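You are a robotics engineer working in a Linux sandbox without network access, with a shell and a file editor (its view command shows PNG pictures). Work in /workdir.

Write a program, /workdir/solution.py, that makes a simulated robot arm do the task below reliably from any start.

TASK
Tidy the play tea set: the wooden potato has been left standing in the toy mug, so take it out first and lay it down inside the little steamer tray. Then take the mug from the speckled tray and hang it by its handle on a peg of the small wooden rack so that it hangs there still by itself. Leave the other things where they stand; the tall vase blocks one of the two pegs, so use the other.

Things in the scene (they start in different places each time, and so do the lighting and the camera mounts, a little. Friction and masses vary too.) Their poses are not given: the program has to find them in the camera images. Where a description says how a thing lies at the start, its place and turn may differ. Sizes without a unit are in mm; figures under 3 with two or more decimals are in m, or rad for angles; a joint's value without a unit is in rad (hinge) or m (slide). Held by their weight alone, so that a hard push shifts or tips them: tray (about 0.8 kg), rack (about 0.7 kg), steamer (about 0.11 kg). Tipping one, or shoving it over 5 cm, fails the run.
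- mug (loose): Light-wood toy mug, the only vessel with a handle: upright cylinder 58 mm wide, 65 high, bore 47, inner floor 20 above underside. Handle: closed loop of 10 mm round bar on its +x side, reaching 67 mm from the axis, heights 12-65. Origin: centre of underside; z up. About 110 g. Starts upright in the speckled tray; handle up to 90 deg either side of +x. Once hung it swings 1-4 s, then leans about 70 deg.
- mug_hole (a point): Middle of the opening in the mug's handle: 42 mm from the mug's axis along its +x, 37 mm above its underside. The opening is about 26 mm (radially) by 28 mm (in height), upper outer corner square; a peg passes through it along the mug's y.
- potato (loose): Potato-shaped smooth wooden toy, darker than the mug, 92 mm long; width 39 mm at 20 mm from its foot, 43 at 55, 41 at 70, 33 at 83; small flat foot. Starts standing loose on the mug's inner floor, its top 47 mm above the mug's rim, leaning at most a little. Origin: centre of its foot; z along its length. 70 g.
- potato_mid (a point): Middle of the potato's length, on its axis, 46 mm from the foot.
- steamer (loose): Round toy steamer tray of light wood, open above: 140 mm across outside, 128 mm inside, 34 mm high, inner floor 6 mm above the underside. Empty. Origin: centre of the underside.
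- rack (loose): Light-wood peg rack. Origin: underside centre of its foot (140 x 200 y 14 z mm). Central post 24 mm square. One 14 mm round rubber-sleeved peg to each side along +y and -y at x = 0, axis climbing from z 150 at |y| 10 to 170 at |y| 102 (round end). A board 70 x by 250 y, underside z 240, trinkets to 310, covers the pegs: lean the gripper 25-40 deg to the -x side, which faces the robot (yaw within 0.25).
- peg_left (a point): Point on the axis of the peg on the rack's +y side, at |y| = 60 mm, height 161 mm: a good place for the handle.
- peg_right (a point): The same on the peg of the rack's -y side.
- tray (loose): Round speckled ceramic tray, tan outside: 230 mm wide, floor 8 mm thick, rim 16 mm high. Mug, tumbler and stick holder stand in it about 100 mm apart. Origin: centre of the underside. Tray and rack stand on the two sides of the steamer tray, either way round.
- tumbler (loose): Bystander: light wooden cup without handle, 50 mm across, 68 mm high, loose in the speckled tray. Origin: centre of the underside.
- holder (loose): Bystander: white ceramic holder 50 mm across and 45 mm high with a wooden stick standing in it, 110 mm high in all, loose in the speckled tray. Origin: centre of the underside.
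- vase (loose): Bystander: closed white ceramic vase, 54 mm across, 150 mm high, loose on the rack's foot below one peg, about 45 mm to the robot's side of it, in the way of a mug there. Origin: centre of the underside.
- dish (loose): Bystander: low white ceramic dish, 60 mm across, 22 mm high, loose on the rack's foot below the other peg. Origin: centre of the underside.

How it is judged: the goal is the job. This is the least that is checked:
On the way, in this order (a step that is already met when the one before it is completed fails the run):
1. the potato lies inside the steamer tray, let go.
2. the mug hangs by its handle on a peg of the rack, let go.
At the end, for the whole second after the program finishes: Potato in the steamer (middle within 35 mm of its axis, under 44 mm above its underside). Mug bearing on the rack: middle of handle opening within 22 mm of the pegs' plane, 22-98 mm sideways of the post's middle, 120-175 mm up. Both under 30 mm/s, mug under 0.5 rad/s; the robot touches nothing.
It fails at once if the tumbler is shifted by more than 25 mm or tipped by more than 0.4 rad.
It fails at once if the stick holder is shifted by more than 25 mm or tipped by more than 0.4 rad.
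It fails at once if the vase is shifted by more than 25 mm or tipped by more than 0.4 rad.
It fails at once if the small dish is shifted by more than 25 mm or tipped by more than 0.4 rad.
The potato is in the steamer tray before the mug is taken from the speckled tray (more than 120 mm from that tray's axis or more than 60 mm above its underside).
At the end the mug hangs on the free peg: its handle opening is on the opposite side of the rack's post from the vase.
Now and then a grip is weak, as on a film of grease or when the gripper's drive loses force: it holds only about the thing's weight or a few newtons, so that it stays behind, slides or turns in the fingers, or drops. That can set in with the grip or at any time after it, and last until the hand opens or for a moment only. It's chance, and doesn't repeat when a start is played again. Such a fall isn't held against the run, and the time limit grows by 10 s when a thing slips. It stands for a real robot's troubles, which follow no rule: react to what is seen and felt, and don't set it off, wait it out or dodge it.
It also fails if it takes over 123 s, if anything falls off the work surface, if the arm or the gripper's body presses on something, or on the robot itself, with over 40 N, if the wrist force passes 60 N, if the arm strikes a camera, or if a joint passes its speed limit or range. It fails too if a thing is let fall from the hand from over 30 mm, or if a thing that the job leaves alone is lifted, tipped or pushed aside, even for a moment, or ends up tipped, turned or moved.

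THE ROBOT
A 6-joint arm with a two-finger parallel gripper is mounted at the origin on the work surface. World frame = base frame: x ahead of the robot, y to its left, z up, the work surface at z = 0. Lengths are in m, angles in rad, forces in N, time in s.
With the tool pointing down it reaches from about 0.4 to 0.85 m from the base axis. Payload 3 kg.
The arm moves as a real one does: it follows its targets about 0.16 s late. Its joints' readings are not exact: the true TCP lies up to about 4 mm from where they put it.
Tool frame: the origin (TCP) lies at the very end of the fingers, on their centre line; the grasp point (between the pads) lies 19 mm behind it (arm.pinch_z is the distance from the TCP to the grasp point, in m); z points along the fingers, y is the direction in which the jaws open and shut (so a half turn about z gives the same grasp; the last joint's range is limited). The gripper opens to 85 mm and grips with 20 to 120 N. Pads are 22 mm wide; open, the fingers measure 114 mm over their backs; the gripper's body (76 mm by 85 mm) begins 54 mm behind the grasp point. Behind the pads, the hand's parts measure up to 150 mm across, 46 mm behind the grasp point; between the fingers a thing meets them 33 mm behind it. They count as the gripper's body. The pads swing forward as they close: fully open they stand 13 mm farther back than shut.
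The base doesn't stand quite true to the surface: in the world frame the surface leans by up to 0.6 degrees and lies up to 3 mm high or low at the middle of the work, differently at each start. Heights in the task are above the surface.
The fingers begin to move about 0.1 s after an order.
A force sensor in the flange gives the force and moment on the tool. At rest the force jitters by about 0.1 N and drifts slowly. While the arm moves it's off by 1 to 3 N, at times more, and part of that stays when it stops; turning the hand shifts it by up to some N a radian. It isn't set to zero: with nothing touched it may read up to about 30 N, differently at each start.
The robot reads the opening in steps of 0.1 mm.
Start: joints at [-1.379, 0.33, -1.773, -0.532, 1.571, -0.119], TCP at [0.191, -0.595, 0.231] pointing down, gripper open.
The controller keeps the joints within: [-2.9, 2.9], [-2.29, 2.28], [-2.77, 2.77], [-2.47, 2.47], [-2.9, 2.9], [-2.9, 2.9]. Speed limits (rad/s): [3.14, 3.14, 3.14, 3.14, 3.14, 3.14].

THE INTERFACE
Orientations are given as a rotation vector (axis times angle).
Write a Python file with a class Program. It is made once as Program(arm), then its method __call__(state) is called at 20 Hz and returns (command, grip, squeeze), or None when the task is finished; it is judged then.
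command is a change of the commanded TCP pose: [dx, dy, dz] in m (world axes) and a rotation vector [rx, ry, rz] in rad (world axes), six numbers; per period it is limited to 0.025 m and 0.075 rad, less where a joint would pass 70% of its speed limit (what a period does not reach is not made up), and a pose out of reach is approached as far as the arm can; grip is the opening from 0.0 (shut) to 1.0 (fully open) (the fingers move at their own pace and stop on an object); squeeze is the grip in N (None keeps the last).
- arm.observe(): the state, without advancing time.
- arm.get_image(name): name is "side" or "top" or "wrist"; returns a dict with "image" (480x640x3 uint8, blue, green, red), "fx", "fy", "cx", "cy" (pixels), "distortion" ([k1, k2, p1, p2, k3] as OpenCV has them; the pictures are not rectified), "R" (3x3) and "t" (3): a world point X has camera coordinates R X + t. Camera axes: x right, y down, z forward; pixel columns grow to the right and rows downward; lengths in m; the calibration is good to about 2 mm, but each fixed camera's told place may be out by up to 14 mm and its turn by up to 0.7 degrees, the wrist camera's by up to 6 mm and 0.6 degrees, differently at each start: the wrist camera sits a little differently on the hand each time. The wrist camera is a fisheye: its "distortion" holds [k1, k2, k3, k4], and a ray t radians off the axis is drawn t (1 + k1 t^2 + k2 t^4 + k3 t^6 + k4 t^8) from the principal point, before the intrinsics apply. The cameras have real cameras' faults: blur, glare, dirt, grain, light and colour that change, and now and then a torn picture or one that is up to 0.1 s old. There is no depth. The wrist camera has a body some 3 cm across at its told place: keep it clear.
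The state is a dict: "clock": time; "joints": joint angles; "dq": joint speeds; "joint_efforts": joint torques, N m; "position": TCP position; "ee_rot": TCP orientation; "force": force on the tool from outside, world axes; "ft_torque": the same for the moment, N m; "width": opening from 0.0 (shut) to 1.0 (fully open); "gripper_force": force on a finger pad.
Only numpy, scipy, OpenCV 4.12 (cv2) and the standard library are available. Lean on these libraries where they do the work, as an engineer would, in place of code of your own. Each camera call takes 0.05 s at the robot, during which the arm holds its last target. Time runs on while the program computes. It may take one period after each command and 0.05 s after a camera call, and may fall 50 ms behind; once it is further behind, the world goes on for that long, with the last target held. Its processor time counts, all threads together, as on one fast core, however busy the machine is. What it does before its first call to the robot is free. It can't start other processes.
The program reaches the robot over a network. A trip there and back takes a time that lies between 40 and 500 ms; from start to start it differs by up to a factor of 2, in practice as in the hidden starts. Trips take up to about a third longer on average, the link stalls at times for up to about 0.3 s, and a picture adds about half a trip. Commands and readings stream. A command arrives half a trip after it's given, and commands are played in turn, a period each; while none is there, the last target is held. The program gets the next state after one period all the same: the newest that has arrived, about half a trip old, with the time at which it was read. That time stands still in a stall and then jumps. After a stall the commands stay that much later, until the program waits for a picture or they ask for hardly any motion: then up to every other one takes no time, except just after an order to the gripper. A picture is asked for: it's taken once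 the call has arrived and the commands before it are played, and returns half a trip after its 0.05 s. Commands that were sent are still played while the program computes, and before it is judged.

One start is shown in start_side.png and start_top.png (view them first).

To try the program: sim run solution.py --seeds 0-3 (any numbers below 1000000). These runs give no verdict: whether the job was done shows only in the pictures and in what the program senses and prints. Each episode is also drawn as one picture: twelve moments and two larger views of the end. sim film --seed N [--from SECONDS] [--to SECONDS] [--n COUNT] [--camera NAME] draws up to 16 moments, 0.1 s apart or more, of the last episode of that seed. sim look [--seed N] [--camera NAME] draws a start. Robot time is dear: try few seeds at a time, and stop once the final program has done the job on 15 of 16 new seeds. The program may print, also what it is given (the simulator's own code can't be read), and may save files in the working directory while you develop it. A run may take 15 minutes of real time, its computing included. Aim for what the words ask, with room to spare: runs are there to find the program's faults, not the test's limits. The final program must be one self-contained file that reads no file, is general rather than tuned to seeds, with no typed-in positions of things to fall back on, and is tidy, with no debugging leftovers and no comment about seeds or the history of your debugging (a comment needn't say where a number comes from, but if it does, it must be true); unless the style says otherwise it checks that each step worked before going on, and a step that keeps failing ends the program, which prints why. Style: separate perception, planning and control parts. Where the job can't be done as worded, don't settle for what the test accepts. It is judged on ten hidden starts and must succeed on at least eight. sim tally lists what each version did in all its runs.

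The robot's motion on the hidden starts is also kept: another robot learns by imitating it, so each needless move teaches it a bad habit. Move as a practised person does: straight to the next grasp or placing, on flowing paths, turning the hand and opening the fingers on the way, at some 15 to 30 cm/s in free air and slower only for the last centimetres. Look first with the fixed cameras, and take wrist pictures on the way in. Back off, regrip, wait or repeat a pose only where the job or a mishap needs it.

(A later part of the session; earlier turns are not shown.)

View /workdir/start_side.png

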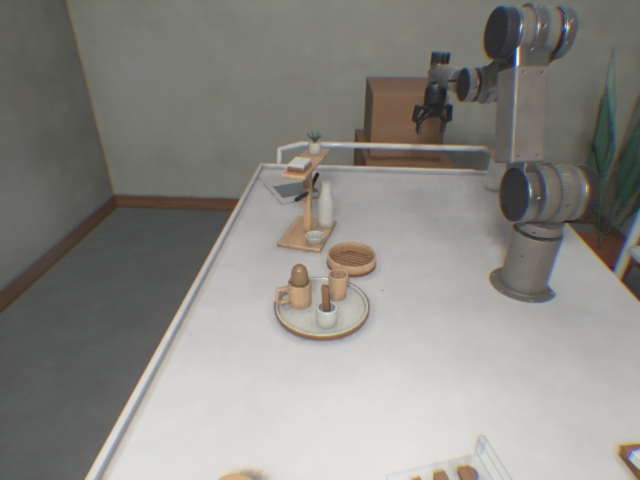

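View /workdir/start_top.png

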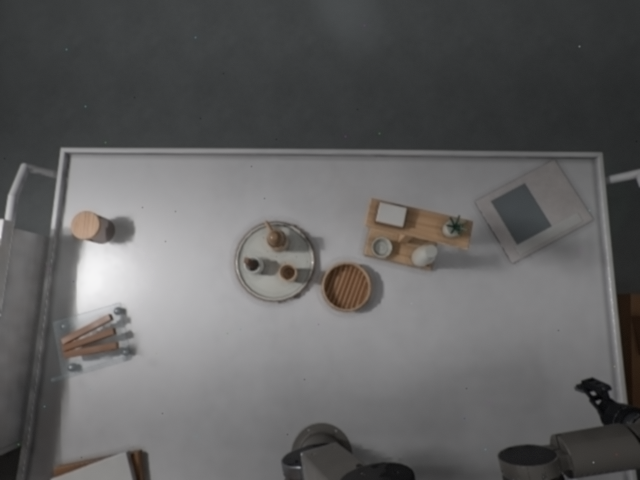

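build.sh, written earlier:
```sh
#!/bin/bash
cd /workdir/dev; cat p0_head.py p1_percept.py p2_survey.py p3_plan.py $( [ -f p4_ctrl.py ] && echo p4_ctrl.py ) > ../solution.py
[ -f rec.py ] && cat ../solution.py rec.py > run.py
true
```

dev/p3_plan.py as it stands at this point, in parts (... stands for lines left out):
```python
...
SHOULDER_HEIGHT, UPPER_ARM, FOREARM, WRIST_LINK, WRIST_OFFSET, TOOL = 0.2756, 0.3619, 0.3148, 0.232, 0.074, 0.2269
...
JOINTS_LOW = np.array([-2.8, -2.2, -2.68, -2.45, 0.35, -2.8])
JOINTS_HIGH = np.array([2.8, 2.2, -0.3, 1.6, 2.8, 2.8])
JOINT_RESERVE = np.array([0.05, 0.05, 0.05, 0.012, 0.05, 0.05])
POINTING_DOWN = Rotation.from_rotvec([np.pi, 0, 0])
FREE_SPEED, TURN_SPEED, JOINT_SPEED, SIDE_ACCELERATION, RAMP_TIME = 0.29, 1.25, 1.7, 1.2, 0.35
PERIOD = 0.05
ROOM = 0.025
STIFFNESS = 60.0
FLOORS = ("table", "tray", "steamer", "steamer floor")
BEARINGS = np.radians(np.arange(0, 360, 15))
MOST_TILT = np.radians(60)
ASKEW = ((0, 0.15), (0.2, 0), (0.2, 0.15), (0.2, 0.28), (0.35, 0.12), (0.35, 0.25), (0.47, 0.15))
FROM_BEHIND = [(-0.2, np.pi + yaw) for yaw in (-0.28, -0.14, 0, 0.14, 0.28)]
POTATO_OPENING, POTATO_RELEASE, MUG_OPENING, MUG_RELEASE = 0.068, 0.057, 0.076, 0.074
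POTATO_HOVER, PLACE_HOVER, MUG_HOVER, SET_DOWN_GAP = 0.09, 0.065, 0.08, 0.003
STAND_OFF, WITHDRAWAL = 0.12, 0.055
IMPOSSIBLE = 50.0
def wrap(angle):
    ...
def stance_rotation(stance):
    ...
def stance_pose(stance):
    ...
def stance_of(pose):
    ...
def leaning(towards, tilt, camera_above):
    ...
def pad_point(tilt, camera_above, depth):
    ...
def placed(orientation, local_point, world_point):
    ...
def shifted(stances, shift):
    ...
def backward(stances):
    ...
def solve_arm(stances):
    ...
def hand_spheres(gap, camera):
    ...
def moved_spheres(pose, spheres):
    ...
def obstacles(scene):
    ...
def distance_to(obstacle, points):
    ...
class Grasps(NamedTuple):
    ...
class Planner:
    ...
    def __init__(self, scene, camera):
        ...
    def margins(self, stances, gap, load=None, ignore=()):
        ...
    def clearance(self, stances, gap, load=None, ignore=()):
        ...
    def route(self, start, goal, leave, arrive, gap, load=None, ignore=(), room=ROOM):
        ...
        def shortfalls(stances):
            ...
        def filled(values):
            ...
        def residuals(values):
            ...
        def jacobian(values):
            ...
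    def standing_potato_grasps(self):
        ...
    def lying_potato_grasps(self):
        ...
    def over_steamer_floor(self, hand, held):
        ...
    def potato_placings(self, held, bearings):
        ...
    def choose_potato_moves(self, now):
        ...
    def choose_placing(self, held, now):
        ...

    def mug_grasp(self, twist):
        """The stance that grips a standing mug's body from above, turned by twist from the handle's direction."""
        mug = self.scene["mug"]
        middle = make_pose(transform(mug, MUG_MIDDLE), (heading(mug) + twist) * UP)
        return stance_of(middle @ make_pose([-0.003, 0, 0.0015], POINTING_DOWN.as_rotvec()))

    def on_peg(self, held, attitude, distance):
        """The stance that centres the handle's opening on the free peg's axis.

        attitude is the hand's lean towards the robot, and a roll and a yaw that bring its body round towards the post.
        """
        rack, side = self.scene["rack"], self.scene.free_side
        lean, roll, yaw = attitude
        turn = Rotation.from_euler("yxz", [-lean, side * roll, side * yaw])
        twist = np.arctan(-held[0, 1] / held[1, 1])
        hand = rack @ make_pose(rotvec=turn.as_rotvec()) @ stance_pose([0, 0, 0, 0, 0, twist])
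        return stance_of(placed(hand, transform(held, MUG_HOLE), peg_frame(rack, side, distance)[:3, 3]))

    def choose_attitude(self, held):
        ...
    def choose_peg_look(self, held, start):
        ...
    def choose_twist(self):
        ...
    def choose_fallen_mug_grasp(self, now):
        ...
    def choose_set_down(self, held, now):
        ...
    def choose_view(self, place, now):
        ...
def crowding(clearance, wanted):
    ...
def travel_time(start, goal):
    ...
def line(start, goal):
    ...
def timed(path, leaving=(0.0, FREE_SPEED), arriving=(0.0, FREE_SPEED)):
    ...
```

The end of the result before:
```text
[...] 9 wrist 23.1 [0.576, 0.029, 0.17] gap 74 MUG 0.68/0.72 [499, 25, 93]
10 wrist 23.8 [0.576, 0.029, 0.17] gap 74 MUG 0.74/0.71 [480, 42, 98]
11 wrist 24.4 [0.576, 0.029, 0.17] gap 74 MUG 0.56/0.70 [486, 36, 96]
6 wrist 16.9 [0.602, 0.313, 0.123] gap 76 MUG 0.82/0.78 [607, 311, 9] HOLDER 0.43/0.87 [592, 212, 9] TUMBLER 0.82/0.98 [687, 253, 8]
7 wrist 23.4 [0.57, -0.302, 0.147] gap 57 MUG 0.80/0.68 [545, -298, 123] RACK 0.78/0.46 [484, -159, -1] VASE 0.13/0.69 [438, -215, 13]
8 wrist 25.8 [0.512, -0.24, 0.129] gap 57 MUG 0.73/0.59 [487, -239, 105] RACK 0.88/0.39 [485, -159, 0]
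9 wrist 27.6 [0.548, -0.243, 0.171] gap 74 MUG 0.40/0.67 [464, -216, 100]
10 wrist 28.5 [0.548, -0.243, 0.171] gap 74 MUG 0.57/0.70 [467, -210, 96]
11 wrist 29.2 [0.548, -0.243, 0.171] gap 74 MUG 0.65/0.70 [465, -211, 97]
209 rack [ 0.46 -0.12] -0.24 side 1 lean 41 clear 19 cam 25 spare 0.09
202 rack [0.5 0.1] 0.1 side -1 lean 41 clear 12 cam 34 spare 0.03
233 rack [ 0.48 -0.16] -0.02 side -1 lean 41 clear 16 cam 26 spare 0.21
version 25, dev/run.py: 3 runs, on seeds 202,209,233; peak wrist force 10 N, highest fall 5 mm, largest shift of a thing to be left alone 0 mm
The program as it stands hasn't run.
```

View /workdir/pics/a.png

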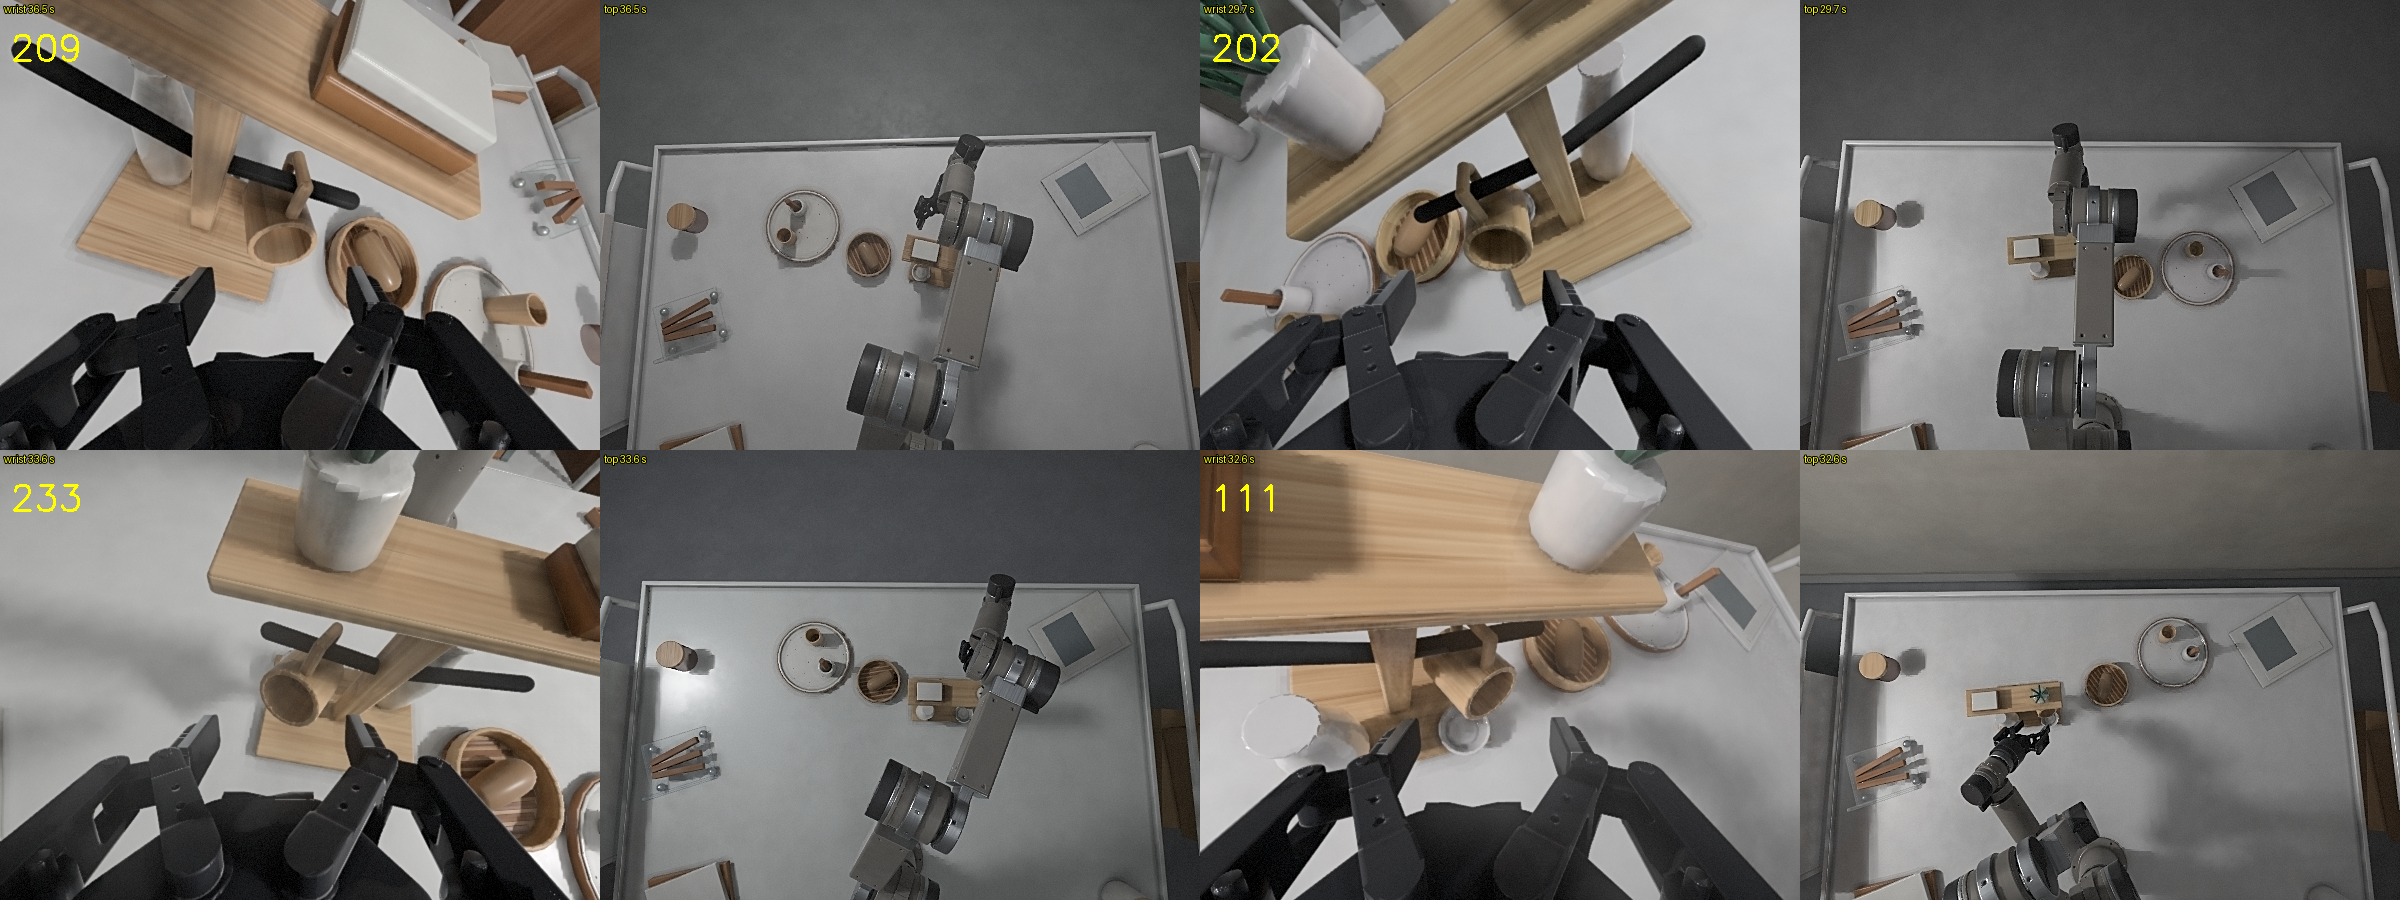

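```bash
cd /workdir/dev && awk 'length>120 {print FILENAME": "FNR": "length}' p*.py; sed -n 355,410p p3_plan.py; grep -n "def on_peg" -A22 p3_plan.py p4_ctrl.py; cat build.sh
```

```bash
cd /workdir && sim tally | tail -40
```

```text
p3_plan.py: 380: 123
peek.py: 1800: 129
peek.py: 1807: 141
peek.py: 1816: 206
peek.py: 1817: 224
peek.py: 1838: 124
peek.py: 1846: 137
peek.py: 1850: 162
    def mug_grasp(self, twist):
        """The stance that grips a standing mug's body from above, turned by twist from the handle's direction."""
        mug = self.scene["mug"]
        middle = make_pose(transform(mug, MUG_MIDDLE), (heading(mug) + twist) * UP)
        return stance_of(middle @ make_pose([-0.003, 0, 0.0015], POINTING_DOWN.as_rotvec()))

    def on_peg(self, held, attitude, distance):
        """The stance that centres the handle's opening on the free peg's axis.

        attitude is the hand's lean towards the robot, and a roll and a yaw that bring its body round towards the post.
        """
        rack, side = self.scene["rack"], self.scene.free_side
        lean, roll, yaw = attitude
        turn = Rotation.from_euler("yxz", [-lean, side * roll, side * yaw])
        twist = np.arctan(-held[0, 1] / held[1, 1])
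        hand = rack @ make_pose(rotvec=turn.as_rotvec()) @ stance_pose([0, 0, 0, 0, 0, twist])
        return stance_of(placed(hand, transform(held, MUG_HOLE), peg_frame(rack, side, distance)[:3, 3]))

    def choose_attitude(self, held):
        """The merit, the room and the attitude of the best way to hold the hand at the peg.

        A plain lean towards the robot is preferred. With the rack close to the base the joints don't allow enough
        of it; the hand then comes in askew or, failing that, leans the other way from behind the rack.
        """
        options = []
        for step, skews, handicap, enough in ((1.5, [(0, 0)], 0, 0.014), (3, ASKEW, 0, 0.009), (5, FROM_BEHIND, 0.008, 0)):
            attitudes = np.array([(lean, *skew) for lean in np.radians(np.arange(25, 41, step)) for skew in skews])
            entry, end = (np.array([self.on_peg(held, one, out) for one in attitudes]) for out in (STAND_OFF, HANG_AT))
            stances = np.vstack([*np.linspace(entry, end, 4), shifted(end, WITHDRAWAL * backward(end))])
            room, spare = np.reshape(self.margins(stances, MUG_RELEASE, None, ("mug",)), (2, -1, len(end))).min(1)
            room -= spare < 0
            merit = np.minimum(room, 0.02) - 0.2 * np.maximum(0.04 - spare, 0) - handicap
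            options += zip(merit + np.abs(np.sin(attitudes)) @ [0.006, -0.004, -0.008], room, attitudes)
            if best_of(options)[0] > enough:
                break
        return best_of(options)

    def choose_peg_look(self, held, start):
        """A stance on the way in from which the wrist camera sees the peg past the board."""
        rack, side = self.scene["rack"], self.scene.free_side
        *_, attitude = self.choose_attitude(held)
        entry, ahead = self.on_peg(held, attitude, STAND_OFF), rack[:3, 0] * np.sign(np.cos(attitude[2]))
        peg = np.array([peg_frame(rack, side, distance)[:3, 3] for distance in np.linspace(0.05, 0.105, 8)])
        stances, costs = [], []
        for distance, back, less in product((0.13, 0.15, 0.17, 0.19), (0, 0.025, 0.05, 0.075), (0, 0.12, 0.24, 0.4)):
            stances.append(shifted(self.on_peg(held, attitude - [less, 0, 0], distance), -back * ahead))
            eye = transform(stance_pose(stances[-1]), self.camera)
            costs.append(hidden_by([(BOARD, rack)], eye + 0.012 * ahead, peg).mean())
        stances = np.array(stances)
        costs += travel_time(start, stances) + travel_time(stances, entry)
        costs += crowding(self.clearance(stances, MUG_WIDTH, ("mug", held)), 0.028)
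        return stances[np.argmin(costs)]

    def choose_twist(self):
        """Square to the handle, unless a twist gives the camera or the fingers more room."""
        options = []
p3_plan.py:361:    def on_peg(self, held, attitude, distance):
p3_plan.py-362-        """The stance that centres the handle's opening on the free peg's axis.
p3_plan.py-363-
p3_plan.py-364-        attitude is the hand's lean towards the robot, and a roll and a yaw that bring its body round towards the post.
p3_plan.py-365-        """
p3_plan.py-366-        rack, side = self.scene["rack"], self.scene.free_side
p3_plan.py-367-        lean, roll, yaw = attitude
p3_plan.py-368-        turn = Rotation.from_euler("yxz", [-lean, side * roll, side * yaw])
p3_plan.py-369-        twist = np.arctan(-held[0, 1] / held[1, 1])
p3_plan.py-370-        hand = rack @ make_pose(rotvec=turn.as_rotvec()) @ stance_pose([0, 0, 0, 0, 0, twist])
p3_plan.py-371-        return stance_of(placed(hand, transform(held, MUG_HOLE), peg_frame(rack, side, distance)[:3, 3]))
p3_plan.py-372-
p3_plan.py-373-    def choose_attitude(self, held):
p3_plan.py-374-        """The merit, the room and the attitude of the best way to hold the hand at the peg.
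p3_plan.py-375-
p3_plan.py-376-        A plain lean towards the robot is preferred. With the rack close to the base the joints don't allow enough
p3_plan.py-377-        of it; the hand then comes in askew or, failing that, leans the other way from behind the rack.
p3_plan.py-378-        """
p3_plan.py-379-        options = []
p3_plan.py-380-        for step, skews, handicap, enough in ((1.5, [(0, 0)], 0, 0.014), (3, ASKEW, 0, 0.009), (5, FROM_BEHIND, 0.008, 0)):
p3_plan.py-381-            attitudes = np.array([(lean, *skew) for lean in np.radians(np.arange(25, 41, step)) for skew in skews])
p3_plan.py-382-            entry, end = (np.array([self.on_peg(held, one, out) for one in attitudes]) for out in (STAND_OFF, HANG_AT))
p3_plan.py-383-            stances = np.vstack([*np.linspace(entry, end, 4), shifted(end, WITHDRAWAL * backward(end))])
#!/bin/bash
cd /workdir/dev; cat p0_head.py p1_percept.py p2_survey.py p3_plan.py $( [ -f p4_ctrl.py ] && echo p4_ctrl.py ) > ../solution.py
[ -f rec.py ] && cat ../solution.py rec.py > run.py
true
```

```text
versions 1-13: 41 runs
version 14, dev/inject.py: 1 runs, on seeds 21; peak wrist force 10 N, highest fall 4 mm, largest shift of a thing to be left alone 0 mm
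version 15, dev/inject.py: 1 runs, on seeds 18; peak wrist force 3 N, highest fall 91 mm, largest shift of a thing to be left alone 0 mm
version 16, dev/inject.py: 1 runs, on seeds 20; peak wrist force 5 N, highest fall 32 mm, largest shift of a thing to be left alone 0 mm
version 17, dev/inject.py: 1 runs, on seeds 18; peak wrist force 11 N, highest fall 108 mm, largest shift of a thing to be left alone 2 mm
version 18, dev/inject.py: 1 runs, on seeds 20; peak wrist force 23 N, highest fall 52 mm, largest shift of a thing to be left alone 0 mm
version 19, dev/inject.py: 1 runs, on seeds 22; peak wrist force 11 N, highest fall 71 mm, largest shift of a thing to be left alone 0 mm
version 20, dev/inject.py: 1 runs, on seeds 18; peak wrist force 10 N, highest fall 92 mm, largest shift of a thing to be left alone 0 mm
version 21, solution.py: 16 runs, on seeds 100-115; peak wrist force 11 N, highest fall 4 mm, largest shift of a thing to be left alone 19 mm
version 22, dev/run.py: 3 runs, on seeds 101,104,111; peak wrist force 10 N, highest fall 6 mm, largest shift of a thing to be left alone 18 mm
version 23, dev/run.py: 1 runs, on seeds 111; peak wrist force 10 N, highest fall 1 mm, largest shift of a thing to be left alone 0 mm
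version 24, dev/peek.py: 5 runs, on seeds 202,209,212-213,233; peak wrist force 0 N, highest fall 0 mm, largest shift of a thing to be left alone 0 mm
version 25, dev/run.py: 3 runs, on seeds 202,209,233; peak wrist force 10 N, highest fall 5 mm, largest shift of a thing to be left alone 0 mm
The program as it stands hasn't run.
```

```bash
cd /workdir/dev && python3 - <<'E'
s=open('p3_plan.py').read()
s=s.replace('''        options = []
        for step, skews, handicap, enough in ((1.5, [(0, 0)], 0, 0.014), (3, ASKEW, 0, 0.009), (5, FROM_BEHIND, 0.008, 0)):
''','''        options, ways = [], ((1.5, [(0, 0)], 0, 0.014), (3, ASKEW, 0, 0.009), (5, FROM_BEHIND, 0.008, 0))
        for step, skews, handicap, enough in ways:
''')
s=s.replace('''        attitude is the hand's lean towards the robot, and a roll and a yaw that bring its body round towards the post.
''','''        attitude is the hand's lean towards the robot, then a roll and a yaw that swing its body round the peg's end.
''') if False else s
open('p3_plan.py','w').write(s)
E
grep -n "ASKEW\|FROM_BEHIND" p3_plan.py; ./build.sh; wc -l ../solution.py; sed -n 1,620p ../solution.py
```

```bash
cd /workdir && sed -n 620,1180p solution.py
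```

```bash
cd /workdir && sed -n 1180,1500p solution.py
```

```bash
cd /workdir && sed -n 1500,1900p solution.py
```

```text
21:ASKEW = ((0, 0.15), (0.2, 0), (0.2, 0.15), (0.2, 0.28), (0.35, 0.12), (0.35, 0.25), (0.47, 0.15))
22:FROM_BEHIND = [(-0.2, np.pi + yaw) for yaw in (-0.28, -0.14, 0, 0.14, 0.28)]
379:        options, ways = [], ((1.5, [(0, 0)], 0, 0.014), (3, ASKEW, 0, 0.009), (5, FROM_BEHIND, 0.008, 0))
1812 ../solution.py
"""Tidy the tea set: lay the potato in the steamer, then hang the mug on the free peg.

Parts: geometry and models, perception, planning, control, and the task that ties them together.
Lengths are in m and angles in rad; a pose is a 4x4 matrix in the world frame unless said otherwise.
"""
from contextlib import suppress
from functools import lru_cache
from itertools import product
from typing import NamedTuple

import cv2
import numpy as np
from scipy.interpolate import BPoly
from scipy.ndimage import minimum_filter1d
from scipy.optimize import least_squares
from scipy.spatial import ConvexHull
from scipy.spatial.transform import Rotation

cv2.setNumThreads(1)
MM = 1e-3
UP = np.array([0.0, 0.0, 1.0])


class Failure(Exception):
    """A step cannot be done; the message says why."""


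# ======================================================================================
# Geometry and models
# ======================================================================================

def make_pose(position=(0, 0, 0), rotvec=(0, 0, 0)):
    pose = np.eye(4)
    pose[:3, :3] = Rotation.from_rotvec(rotvec).as_matrix()
    pose[:3, 3] = position
    return pose


def transform(pose, points):
    return np.asarray(points) @ pose[:3, :3].T + pose[:3, 3]


def heading(pose):
    return np.arctan2(pose[1, 0], pose[0, 0])


def about_frame(frame, motion):
    """A motion given along the axes of a frame and about its origin, as a motion in the world."""
    return frame @ motion @ np.linalg.inv(frame)


def unit(vectors):
    return vectors / (np.linalg.norm(vectors, axis=-1, keepdims=True) + 1e-12)


class Solid:
    """A convex part. Its look tells what its outline should show: 'wood', 'dark' or 'plain'."""

    def __init__(self, points_mm, look="wood"):
        points = np.asarray(points_mm, float) * MM
        hull = ConvexHull(points)
        self.look = look
        self.centre = points.mean(0)
        self.planes = np.unique(hull.equations.round(7), axis=0)
        face, corner = np.nonzero(hull.neighbors > np.arange(len(hull.neighbors))[:, None])
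        sides = np.stack([hull.equations[face], hull.equations[hull.neighbors[face, corner]]], 1)
        ends = points[np.stack([hull.simplices[face, (corner + k) % 3] for k in (1, 2)], 1)]
        flatness = (sides[:, 0, :3] * sides[:, 1, :3]).sum(1)
        real = flatness < 1 - 1e-6
        self.edges, self.sides, self.sharp = ends[real], sides[real], flatness[real] < 0.4

    def hides(self, eye, points):
        """Which of the points lie behind or inside this part, seen from the eye."""
        start = self.planes[:, :3] @ eye + self.planes[:, 3]
        slope = (points - eye) @ self.planes[:, :3].T
        crossing = -start / np.where(np.abs(slope) < 1e-12, 1e-12, slope)
        enter = np.where(slope < 0, crossing, 0).max(1)
        leave = np.where(slope < 0, 1, crossing).min(1)
        return enter < np.minimum(leave, 0.997)


class Shape:
    """A rigid thing: convex parts, and further lines that show on it, such as the inside of a rim."""

    def __init__(self, solids, rings_mm=()):
        self.solids = solids
        self.lines = [np.stack([ring, np.roll(ring, 1, 0)], 1) * MM for ring in rings_mm]


def ring(radius, z, count=32):
    angle = np.arange(count) * 2 * np.pi / count
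    return np.c_[radius * np.cos(angle), radius * np.sin(angle), np.full(count, z)]


def turned(profile, look="wood", count=32):
    """A part turned about z, from (height, radius) pairs."""
    return Solid(np.vstack([ring(radius, z, count) for z, radius in profile]), look)


def block(xs, ys, zs, rounding=0.0):
    """A box from three ranges, its edges rounded if asked."""
    corners = np.array(list(product(xs, ys, zs)), float)
    outward = np.sign(corners - corners.mean(0))
    bulges = unit(np.array(list(product((0, 1), repeat=3))[1:], float)) - 1
    return Solid(np.unique((corners + rounding * outward * bulges[:, None]).reshape(-1, 3), axis=0))


def rod(start, end, radius, look="wood"):
    """A round bar with round ends."""
    axis = unit(np.subtract(end, start).astype(float))
    turn = Rotation.align_vectors([axis], [UP])[0]
    cap = np.vstack([ring(radius * np.cos(a), radius * np.sin(a), 16) for a in (0, 0.5, 1.0, 1.45)])
    return Solid(np.vstack([turn.apply(cap) + end, turn.apply(cap * [1, 1, -1]) + start]), look)


# Shapes are given in mm, each in its thing's own frame.
HANDLE_LINE = np.array([(27, 0, 56), (58, 0, 60), (62, 0, 30), (51, 0, 17), (27, 0, 17)])
POTATO_PROFILE = [(0, 10), (3, 13), (10, 17), (20, 19.5), (38, 21.2), (55, 21.6), (70, 20.5), (83, 16.7),
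                  (89, 12), (92, 8)]
PEG_ROOT, PEG_END = np.array([0, 10, 150]), np.array([0, 102, 170])

MUG = Shape([turned([(0, 27.6), (1.2, 28.8), (63.8, 28.8), (65, 27.6)])]
            + [rod(a, b, 5) for a, b in zip(HANDLE_LINE, HANDLE_LINE[1:])], [ring(23.7, 65)])
POTATO = Shape([turned(POTATO_PROFILE, "plain", 24)])
FULL_MUG = Shape(MUG.solids + [turned([(z + 20, r) for z, r in POTATO_PROFILE], count=24)], [ring(23.7, 65)])
TUMBLER = Shape([turned([(0, 22.9), (65.5, 25.2)])], [ring(21.5, 65.5)])
HOLDER = Shape([turned([(0, 25), (43.5, 25)], "plain"), turned([(40, 8), (110, 8)], count=16)], [ring(19.5, 43.5)])
STEAMER = Shape([turned([(0, 70), (34, 70)], count=48)], [ring(64, 34, 48)])
STEAMER_WALL = Shape([block((62, 70), (-35, 35), (0, 35))])
VASE = Shape([turned([(0, 24), (20, 27), (85, 27), (150, 11)], "plain")])
DISH = Shape([turned([(0, 22), (22, 30)], "plain")], [ring(25, 22)])
RACK = Shape([block((-70, 70), (-100, 100), (0, 14), 3), block((-12, 12), (-12, 12), (11, 243), 3),
              block((-35, 35), (-125, 125), (240, 254), 3)]
             + [rod(PEG_ROOT * [1, side, 1], PEG_END * [1, side, 1], 6.85, "dark") for side in (1, -1)])
BOARD = Shape(RACK.solids[2:3])

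# Spheres (x, y, z, radius) that fill the two things that are carried.
POTATO_SPHERES = np.array([(0, 0, z, r) for z, r in ((16, 18), (30, 20.5), (44, 21.3), (58, 21.4), (74, 18.5))]) * MM
HANDLE_SPHERES = [(x, 0, z, 5.5) for x, z in ((40, 59), (51, 59), (61, 59), (61, 45), (61, 31), (48, 17))]
MUG_SPHERES = np.vstack([*(np.c_[ring(21, z, 10), np.full(10, 8.5)] for z in (8, 24, 41, 57)), HANDLE_SPHERES]) * MM
SPHERES = {"potato": POTATO_SPHERES, "mug": MUG_SPHERES}

MUG_WIDTH, POTATO_WIDTH = 58 * MM, 43 * MM
POTATO_IN_MUG = make_pose([0, 0, 0.02])
POTATO_MIDDLE = np.array([0, 0, 0.046])
MUG_MIDDLE = np.array([0, 0, 0.0325])
MIDDLES = {"potato": POTATO_MIDDLE, "mug": MUG_MIDDLE}
MUG_HOLE = np.array([0.042, 0, 0.037])
HANG_AT = 66 * MM
TRAY_FLOOR = 8 * MM
STEAMER_FLOOR = 6 * MM
JAW_SPAN = 85 * MM


def peg_frame(rack, side, distance):
    """A frame on a peg's axis, that far sideways of the post's middle, with its y along the peg."""
    run = PEG_END - PEG_ROOT
    point = (PEG_ROOT + run * (distance / MM - PEG_ROOT[1]) / run[1]) * [1, side, 1] * MM
    return rack @ make_pose(point, [side * np.arctan2(run[2], run[1]), 0, 0])


def pad_setback(gap):
    """How far the pads stand behind their shut place; they swing on a link 57 mm long."""
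    return 56.9 * MM - np.sqrt((57.15 * MM) ** 2 - (gap / 2 - 5.4 * MM) ** 2)


def open_pads():
    """The outline of the front parts of the two pads when fully open, in the tool frame."""
    tip, solids = -pad_setback(JAW_SPAN) / MM, []
    for side in (1, -1):
        pad = Solid([(edge * x, side * y, z) for edge in (1, -1)
                     for y, half in ((42.5, 10), (43.5, 10.4), (49.7, 10.4))
                     for x, z in ((half - 1.2, tip), (half, tip - 1.2), (half, tip - 20))], "dark")
        front = pad.edges[..., 2].max(1) > (tip - 10) * MM
        pad.edges, pad.sides, pad.sharp = pad.edges[front], pad.sides[front], np.zeros(front.sum(), bool)
        solids.append(pad)
    return Shape(solids)


@lru_cache(maxsize=None)
def hand_shape(gap_mm):
    """The parts of the hand that hide things from the wrist camera, in the tool frame."""
    half, tip = gap_mm / 2, -pad_setback(gap_mm * MM) / MM
    solids = [Solid([(edge * x, y, z) for edge in (1, -1) for y in (-43, 43) for x, z in ((16, -75), (36, -102))])]
    for side in (1, -1):
        solids.append(block((-12, 12), (side * (half - 0.5), side * (half + 15)), (tip - 45, tip + 1)))
        links = ((half + 2, tip - 43), (half + 28, tip - 43), (74, -68), (50, -100), (8, -100))
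        solids.append(Solid([(x, side * y, z) for x in (-19, 19) for y, z in links]))
    return Shape(solids)


# ======================================================================================
# Perception
# ======================================================================================

class View:
    """One picture with its camera, and the two maps used: brightness and 'woodness' (red over blue)."""

    def __init__(self, shot):
        self.image = shot["image"]
        self.focal = np.array([shot["fx"], shot["fy"]])
        self.middle = np.array([shot["cx"], shot["cy"]])
        self.lens = np.asarray(shot["distortion"], float)
        self.camera = np.eye(4)
        self.camera[:3, :3] = np.transpose(shot["R"])
        self.camera[:3, 3] = -np.transpose(shot["R"]) @ shot["t"]
        self.hand = None
        self.screens = []
        colour = cv2.GaussianBlur(self.image.astype(np.float32), (0, 0), 0.8) + 8
        grey = cv2.cvtColor(colour, cv2.COLOR_BGR2GRAY)
        wood = np.log(colour[..., 2] / colour[..., 0])
        bright = grey[::6, ::6] >= np.percentile(grey[::6, ::6], 60)
        self.wood = wood - np.percentile(wood[::6, ::6][bright], 40)
        self.light = np.sqrt(grey / np.median(grey[::6, ::6][bright])) * 2
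        self.maps = cv2.merge([self.light, self.wood])
        self._slopes = {}

    def project(self, points):
        x, y, z = np.moveaxis((points - self.camera[:3, 3]) @ self.camera[:3, :3], -1, 0)
        if len(self.lens) == 4:
            off_axis = np.hypot(x, y) + 1e-12
            angle = np.arctan2(off_axis, z)
            scale = angle * np.polyval([*self.lens[::-1], 1], angle ** 2) / off_axis
            u, v = x * scale, y * scale
        else:
            k1, k2, p1, p2, k3 = self.lens
            x, y = x / z, y / z
            r2 = x * x + y * y
            scale = np.polyval([k3, k2, k1, 1], r2)
            u = x * scale + 2 * p1 * x * y + p2 * (r2 + 2 * x * x)
            v = y * scale + 2 * p2 * x * y + p1 * (r2 + 2 * y * y)
        return np.stack([u, v], -1) * self.focal + self.middle

    def contains(self, pixels, border=4):
        return ((pixels >= border) & (pixels < np.array(self.image.shape[1::-1]) - border)).all(-1)

    def slopes(self, blur):
        """The x and y gradients of both maps, scaled so that a step of one gives one."""
        if blur not in self._slopes:
            smooth = cv2.GaussianBlur(self.maps, (0, 0), blur)
            gain = np.sqrt(2 * np.pi * (blur ** 2 + 1.5)) / 8
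            self._slopes[blur] = cv2.merge([cv2.Sobel(smooth, -1, *d, scale=gain) for d in ((1, 0), (0, 1))])
        return self._slopes[blur]


def sample(image, pixels):
    return cv2.remap(image, pixels.astype(np.float32), None, cv2.INTER_LINEAR, borderMode=cv2.BORDER_REPLICATE)


def hidden_by(things, eye, points):
    """Which points are hidden from the eye by any of the things, given as (shape, pose)."""
    hidden = np.zeros(len(points), bool)
    for shape, pose in things:
        into = np.linalg.inv(pose)
        for solid in shape.solids:
            hidden |= solid.hides(transform(into, eye), transform(into, points))
    return hidden


class Outline:
    """Points along the edges of a shape that a view should show, with their outward image normals."""

    def __init__(self, view, shape, pose, others=(), count=240):
        eye = transform(np.linalg.inv(pose), view.camera[:3, 3])
        groups = [(lines, -1, "plain") for lines in shape.lines]
        for index, solid in enumerate(shape.solids):
            facing = solid.sides[..., :3] @ eye + solid.sides[..., 3] > 0
            groups.append((solid.edges[facing[:, 0] != facing[:, 1]], index, solid.look))
            groups.append((solid.edges[facing.all(1) & solid.sharp], index, "plain"))
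        edges = np.concatenate([group[0] for group in groups])
        part, look = (np.repeat([group[k] for group in groups], [len(group[0]) for group in groups]) for k in (1, 2))

        density = np.where(look == "dark", 2.5, 1)
        total = np.cumsum(density * np.linalg.norm(unit(edges[:, 1] - eye) - unit(edges[:, 0] - eye), axis=1))
        evenly = np.arange(0.5, 6 * count) * total[-1] / (6 * count)
        along = np.interp(evenly, np.r_[0, total], np.arange(len(total) + 1))
        index = along.astype(int)
        step = edges[index, 1] - edges[index, 0]
        local = edges[index, 0] + step * (along - index)[:, None]
        points = transform(pose, local)
        pixels = view.project(points)
        framed = np.flatnonzero(view.contains(pixels))
        pick = framed[::max(1, round(len(framed) / count))]
        step, local, points, pixels, part, look = (step[pick], local[pick], points[pick], pixels[pick],
                                                   part[index[pick]], look[index[pick]])
        seen = ~hidden_by([*others, *view.screens], view.camera[:3, 3], points)
        for k, solid in enumerate(shape.solids):
            seen &= (part == k) | ~solid.hides(eye, local)

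        inward = np.array([solid.centre for solid in shape.solids])[part] - local
        tangent = unit(view.project(transform(pose, local + 0.01 * step)) - pixels)
        normal = tangent[:, ::-1] * [1, -1]
        normal *= -np.sign(((view.project(transform(pose, local + 0.01 * inward)) - pixels) * normal).sum(1))[:, None]
        self.view, self.share = view, seen.sum() / max(len(seen), 1) * len(framed) / len(along)
        self.points, self.pixels, self.normals = points[seen], pixels[seen], normal[seen]
        self.part, self.look = part[seen], look[seen]

    def strength(self, pixels, blur):
        """How much the picture looks like the expected edge at pixels of shape (tries, points, 2)."""
        slope = sample(self.view.slopes(blur), pixels)
        nx, ny = self.normals.T.astype(np.float32)
        light, wood = slope[..., 0] * nx + slope[..., 2] * ny, slope[..., 1] * nx + slope[..., 3] * ny
        light = np.where(self.look == "dark", np.maximum(light, 0), np.abs(light))
        wood = np.where(self.look == "wood", np.maximum(-1.5 * wood, -0.5 * light), 0.5 * np.abs(wood))
        return light + wood

    def edge_offsets(self, reach):
        """For each point, the distance along its normal to the best edge, and how sure that edge is."""
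        steps = np.arange(-reach - 0.5, reach + 0.6, 0.5)
        profile = self.strength(self.pixels + steps[:, None, None] * self.normals, 0.6)
< truncated lines 315-319 >
...st] - after[best]) / bend, -0.25, 0.25)
        return offset, np.tanh(peaks[best] / 0.15) ** 2


class Fit:
    """The pose of a shape that best explains the edges in a view.

    The search starts from a guess and allows shifts and turns of about `spread` (three lengths, three
    angles) along the axes of the frame `about`. `quality` is the share of the visible outline that is
    found, and `share` the share of the outline that is visible. `stages` picks coarse and fine work.
    """

    ROUGH, FULL, FINE = (((3.0, 1.0, 300),), ()), (((3.0, 1.0, 1200), (1.5, 0.3, 500)), (5, 3, 2)), ((), (5, 3, 2))

    def __init__(self, view, shape, guess, spread, about=None, others=(), stages=FULL):
        self.view, self.shape, self.guess, self.others = view, shape, guess, others
        self.about = guess if about is None else about
        self.spread = np.asarray(spread, float)
        self.change = np.zeros(6)
        self.score = self.quality = self.share = 0.0
        self.pose = guess
        random = np.random.default_rng(0)
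        for blur, width, tries in stages[0]:
            self._search(random, blur, width, tries)
        for reach in stages[1]:
            self._refine(reach)

    @property
    def good(self):
        return self.quality > 0.4 and self.share > 0.15

    def _pose_at(self, change):
        change = change * self.spread
        return about_frame(self.about, make_pose(change[:3], change[3:])) @ self.guess

    def _linearise(self, count):
        outline = Outline(self.view, self.shape, self.pose, self.others, count)
        local = transform(np.linalg.inv(self.pose), outline.points)
        nudged = np.array([transform(self._pose_at(self.change + 0.01 * e), local) for e in np.eye(6)])
        return outline, (self.view.project(nudged) - outline.pixels) / 0.01

    def _search(self, random, blur, width, tries):
        """Score random poses on blurred edges, closing in on the best ones."""
        outline, motion = self._linearise(140)
        if len(outline.points) < 12:
            return
        steps = random.normal(0, width, (tries, 6))
        steps[0] = 0
        for _ in range(4):
            pixels = outline.pixels + np.tensordot(steps, motion, 1)
            score = np.tanh(outline.strength(pixels, blur) / 0.35).mean(1)
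            score -= 0.004 * ((steps + self.change) ** 2).sum(1)
            elite = steps[np.argsort(-score)[:12]]
            width *= 0.5
            steps = np.vstack([elite, np.repeat(elite, 20, 0) + random.normal(0, width * 0.6, (240, 6))])
        self.change += elite[0]
        self.score = score.max()
        self.pose = self._pose_at(self.change)

    def _refine(self, reach):
        """Robust least squares on the distances to the nearest edges."""
        outline, motion = self._linearise(320)
        self.share = outline.share
        if len(outline.points) < 12:
            self.quality = 0.0
            return
        jacobian = (motion * outline.normals).sum(-1).T
        offset, trust = outline.edge_offsets(reach)
        step = np.zeros(6)
        for _ in range(5):
            weight = trust / (1 + ((offset - jacobian @ step) / (0.4 * reach)) ** 2) ** 2
            weighted = jacobian.T * weight * 0.25
            step = np.linalg.solve(weighted @ jacobian + np.eye(6), weighted @ offset - self.change)
        self.change += step
        self.pose = self._pose_at(self.change)
        self.quality = (trust * (np.abs(offset - jacobian @ step) < 1.2)).mean()


def seen_quality(fit):
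    return fit.quality * min(fit.share / 0.3, 1)


def best_fit(view, shape, guesses, spread, about=None, others=(), merit=seen_quality):
    """The best of many guesses: all are tried roughly, the most promising ones fully."""
    rough = [Fit(view, shape, guess, spread, about, others, Fit.ROUGH) for guess in guesses]
    rough.sort(key=lambda fit: -fit.score)
    fits = [Fit(view, shape, fit.pose, 0.6 * fit.spread, about, others) for fit in rough[:4]]
    return max(fits, key=merit)


def locate(view, shape, guess, spread, about=None, others=(), step=0.0):
    """A fit near the guess or, if that is poor and a step is given, the best on a level grid around it."""
    fit = Fit(view, shape, guess, spread, about, others)
    if fit.quality > 0.4 or not step:
        return fit
    grid = [make_pose([x, y, 0]) @ guess for x, y in product((-step, 0, step), repeat=2)]
    return best_fit(view, shape, grid, spread, about, others)


class Plan:
    """A view resampled onto level planes over the arm's reach, for matching things seen from above."""

    CELL = 3 * MM

    def __init__(self, view):
        self.view = view
        self.xy = np.stack(np.meshgrid(np.arange(0.25, 0.92, self.CELL), np.arange(-0.6, 0.6, self.CELL),
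                                       indexing="ij"), -1)
        self.in_reach = np.linalg.norm(self.xy, axis=-1) < 0.8
        self._pixels = {}

    def level(self, image, height):
        if height not in self._pixels:
            self._pixels[height] = self.view.project(np.dstack([self.xy, np.full(self.xy.shape[:2], height)]))
        return sample(image, self._pixels[height])

    def window(self, radius, yaw=0.0):
        """Coordinates of a template's cells, in a frame turned by yaw."""
        steps = np.arange(-round(radius / self.CELL), round(radius / self.CELL) + 1) * self.CELL
        x, y = np.meshgrid(steps, steps, indexing="ij")
        return x * np.cos(yaw) + y * np.sin(yaw), y * np.cos(yaw) - x * np.sin(yaw)

    @staticmethod
    def contrast(level, inside, outside):
        return cv2.filter2D(level, -1, np.float32(inside / inside.sum() - outside / outside.sum()))

    def distance(self, pose):
        return np.linalg.norm(self.xy - pose[:2, 3], axis=-1)

    def best(self, score, allowed=True, height=0.0, yaw=0.0):
        score = np.where(allowed, score, -np.inf)
        cell = np.unravel_index(np.argmax(score), score.shape)
        return score[cell], make_pose([*self.xy[cell], height], yaw * UP)


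def best_of(candidates):
    return max(candidates, key=lambda candidate: candidate[0])


def flat_spread(shift, yaw=0.0, height=0.0, tilt=0.0):
    """The spread of a thing that stands on a level surface."""
    return [shift, shift, height, tilt, tilt, yaw]


def find_steamer(plan, wood):
    radius = np.hypot(*plan.window(0.09))
    score = plan.contrast(plan.level(wood, 0.028), abs(radius - 0.059) < 0.009, abs(radius - 0.08) < 0.006)
    return plan.best(score, plan.in_reach)


def find_rack(plan, wood):
    def at_yaw(yaw):
        x, y = plan.window(0.14, yaw)
        score = 0
        for height, half_x, half_y in ((0.25, 0.035, 0.125), (0.014, 0.07, 0.1)):
            border = np.maximum(abs(x) - half_x, abs(y) - half_y)
            score += plan.contrast(plan.level(wood, height), abs(border + 0.005) < 0.005, abs(border - 0.005) < 0.005)
        return plan.best(score, plan.in_reach, yaw=yaw)
    return best_of(map(at_yaw, np.linspace(-0.28, 0.28, 9)))


def find_tray(plan, steamer, rack):
    """The rim shows as a tan ring with edges that run round it, clear of the steamer and the rack."""
    light = plan.level(plan.view.light, 0.014)
    along_x, along_y = cv2.Sobel(light, -1, 0, 1), cv2.Sobel(light, -1, 1, 0)
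    power = along_x ** 2 + along_y ** 2 + 0.1 ** 2
    x, y = plan.window(0.135)
    rim, angle = abs(np.hypot(x, y) - 0.113) < 0.008, 2 * np.arctan2(y, x)
    score = sum(cv2.filter2D(part / power, -1, np.float32(rim * wave / rim.sum())) for part, wave in
                ((along_x ** 2 - along_y ** 2, np.cos(angle)), (2 * along_x * along_y, np.sin(angle))))
    tan = plan.level(np.clip(plan.view.wood, 0, 0.08), 0.012) / 0.08
    off_rim = abs(np.hypot(x, y) - 0.116)
    score += 2 * plan.contrast(tan, off_rim < 0.004, abs(off_rim - 0.012) < 0.003)
    return plan.best(score, plan.in_reach & (plan.distance(steamer) > 0.17) & (plan.distance(rack) > 0.17))


def find_cups(plan, tray):
    """Mug, tumbler and holder. The mug is the wider wooden one with a handle; the tumbler is dark inside."""
    view, inside = plan.view, plan.distance(tray) < 0.082
    level = np.percentile(plan.level(view.wood, 0.06)[inside], 88)
    wood = plan.level(np.clip(view.wood / level, 0, 1), 0.068)
    light = plan.level(view.light, 0.072)
    radius = np.hypot(*plan.window(0.075))
    hollow = -plan.contrast(light, radius < 0.015, abs(radius - 0.024) < 0.004)
    as_tumbler = plan.contrast(wood, radius < 0.024, abs(radius - 0.038) < 0.006) + hollow
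    body = plan.contrast(wood, abs(radius - 0.02) < 0.008, abs(radius - 0.044) < 0.005) - hollow
    bars = cv2.GaussianBlur(wood, (0, 0), 0.5)
    yaws = np.linspace(-1.7, 1.7, 25)
    handles = np.array([plan.contrast(bars, (abs(x - 0.053) < 0.013) & (abs(y) < 0.005),
                                      (abs(x - 0.053) < 0.013) & (abs(abs(y) - 0.02) < 0.006))
                        for x, y in (plan.window(0.075, yaw) for yaw in yaws)])
    as_mug = body + handles.max(0)

    first = plan.best(body + as_tumbler, inside)[1]
    second = plan.best(body + as_tumbler, inside & (plan.distance(first) > 0.07))[1]
    pairs = [(plan.best(as_mug, plan.distance(a) < 0.012, TRAY_FLOOR),
              plan.best(as_tumbler, plan.distance(b) < 0.012, TRAY_FLOOR))
             for a, b in ((first, second), (second, first))]
    (score, mug), (_, tumbler) = max(pairs, key=lambda pair: pair[0][0] + pair[1][0])
    mug = mug @ make_pose(rotvec=yaws[np.argmax(handles[:, plan.distance(mug) < 1e-6])] * UP)
    white_ring = plan.contrast(plan.level(view.light, 0.055), abs(radius - 0.022) < 0.004, radius < 0.015)
    apart = (plan.distance(mug) > 0.08) & (plan.distance(tumbler) > 0.08)
    return score, mug, tumbler, plan.best(white_ring, inside & apart, TRAY_FLOOR)[1]


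def with_handle_found(fit, enough):
    """The fit of a standing mug or, if too little of its outline is matched, a better one with the handle elsewhere."""
    if fit.quality > enough:
        return fit
    guesses = [fit.pose @ make_pose(rotvec=yaw * UP) for yaw in np.linspace(-3, 3, 25)]
    other = best_fit(fit.view, fit.shape, guesses, flat_spread(0.002, 0.1))
    return other if other.quality > fit.quality + 0.08 else fit


def rack_things(rack, free_side):
    """The vase and the dish on the rack's foot, if the peg on free_side (+1 or -1 along y) is the free one."""
    return [(VASE, rack @ make_pose([-0.045, -0.06 * free_side, 0.014])),
            (DISH, rack @ make_pose([-0.04, 0.06 * free_side, 0.014]))]


def foot_vote(view, rack):
    """Above zero if the wood of the foot is hidden as it would be with the +y peg free."""
    grid = product(np.linspace(-0.066, 0.066, 34), np.linspace(-0.096, 0.096, 48), [0.0145])
    points, eye = transform(rack, list(grid)), view.camera[:3, 3]
    left, right = (hidden_by(rack_things(rack, side), eye, points) for side in (1, -1))
    seen = ~hidden_by([(RACK, rack)], eye, points)
    wood = sample(view.wood, view.project(points)[None])[0]
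    wood = 2 * np.clip(wood / np.median(wood[seen & ~left & ~right]), 0, 1) - 1
    return (wood[seen & right & ~left].sum() - wood[seen & left & ~right].sum()) / ((seen & (left ^ right)).sum() + 20)


def find_free_side(top, side, rack):
    """A vote on which peg is free, from what the vase hides and from its outline in the side view."""
    from_side = Fit(side, RACK, rack, flat_spread(0.012, 0.02, 0.006)).pose
    left, right = (Fit(side, *rack_things(from_side, free)[0], flat_spread(0.003), others=[(RACK, from_side)]).quality
                   for free in (1, -1))
    return foot_vote(top, rack) + foot_vote(side, from_side) + 2 * (left - right)


class Scene:
    """Where the things are believed to be: from the fixed cameras at first, and `known` once seen or put close up."""

    def __init__(self, top, side):
        plan, wood = Plan(top), np.clip(top.wood, 0, 0.3)
        steamer_score, steamer = find_steamer(plan, wood)
        rack_score, rack = find_rack(plan, wood)
        tray_score, tray = find_tray(plan, steamer, rack)
        mug_score, mug, tumbler, holder = find_cups(plan, tray)
        for name, score, least in (("steamer", steamer_score, 0.1), ("rack", rack_score, 0.05),
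                                   ("tray", tray_score, 0.3), ("mug", mug_score, 0.5)):
            if not score > least:
                raise Failure(f"the {name} is not found in the top picture")
        mug = with_handle_found(Fit(top, FULL_MUG, mug, flat_spread(0.003, 0.1)), 0.45).pose
        self.poses = {
            "steamer": Fit(top, STEAMER, steamer, flat_spread(0.003), stages=Fit.FINE).pose,
            "rack": Fit(top, RACK, rack, flat_spread(0.004, 0.04)).pose,
            "tumbler": Fit(top, TUMBLER, tumbler, flat_spread(0.002), stages=Fit.FINE).pose,
            "tray": tray, "holder": holder, "mug": mug, "potato": mug @ POTATO_IN_MUG, "table": np.eye(4)}
        vote = find_free_side(top, side, self["rack"])
        if abs(vote) < 0.15:
            raise Failure("it is not clear which peg the vase blocks")
        self.free_side = int(np.sign(vote))
        self.first_top, self.first_poses = top, dict(self.poses)
        self.top_error = np.zeros(3)
        self.known, self.lost, self.mug_touched = set(), None, False

    def __getitem__(self, name):
        return self.poses[name]

    def __setitem__(self, name, pose):
        self.poses[name] = pose
        self.known.add(name)
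        if name == self.lost:
            self.lost = None

    def align(self):
        """Shift all that only the top camera has seen by that camera's error at the mug's first place."""
        self.top_error = self["mug"][:3, 3] - self.first_poses["mug"][:3, 3]
        for name in self.poses.keys() - self.known:
            self.poses[name] = make_pose(self.top_error) @ self.first_poses[name]

    def refine(self, view, name, shape, spread, others=(), step=0.0):
        """Measure a thing again near its believed place; True if it is seen there."""
        return self.accept(name, locate(view, shape, self[name], spread, None, others, step))

    def refine_fallen(self, view, name, shape):
        """The same for a thing that may lie any way up."""
        about, spread = make_pose(self.middle(name)), flat_spread(0.003, 0.05, 0.002, 0.03)
        return self.accept(name, locate(view, shape, self[name], spread, about, self.screens(name), 0.005))

    def middle(self, name):
        return transform(self[name], MIDDLES[name])

    def accept(self, name, fit):
        if fit.good:
            self[name] = fit.pose
        return fit.good

    def screens(self, name):
        """The things that may hide the named one, as (shape, pose)."""
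        shapes = {"mug": MUG, "tumbler": TUMBLER, "holder": HOLDER, "rack": RACK}
        return [(shape, self[other]) for other, shape in shapes.items() if other != name]

    def potato_in_mug(self):
        return np.linalg.norm((self["potato"] - self["mug"] @ POTATO_IN_MUG)[:3, 3]) < 0.012
```

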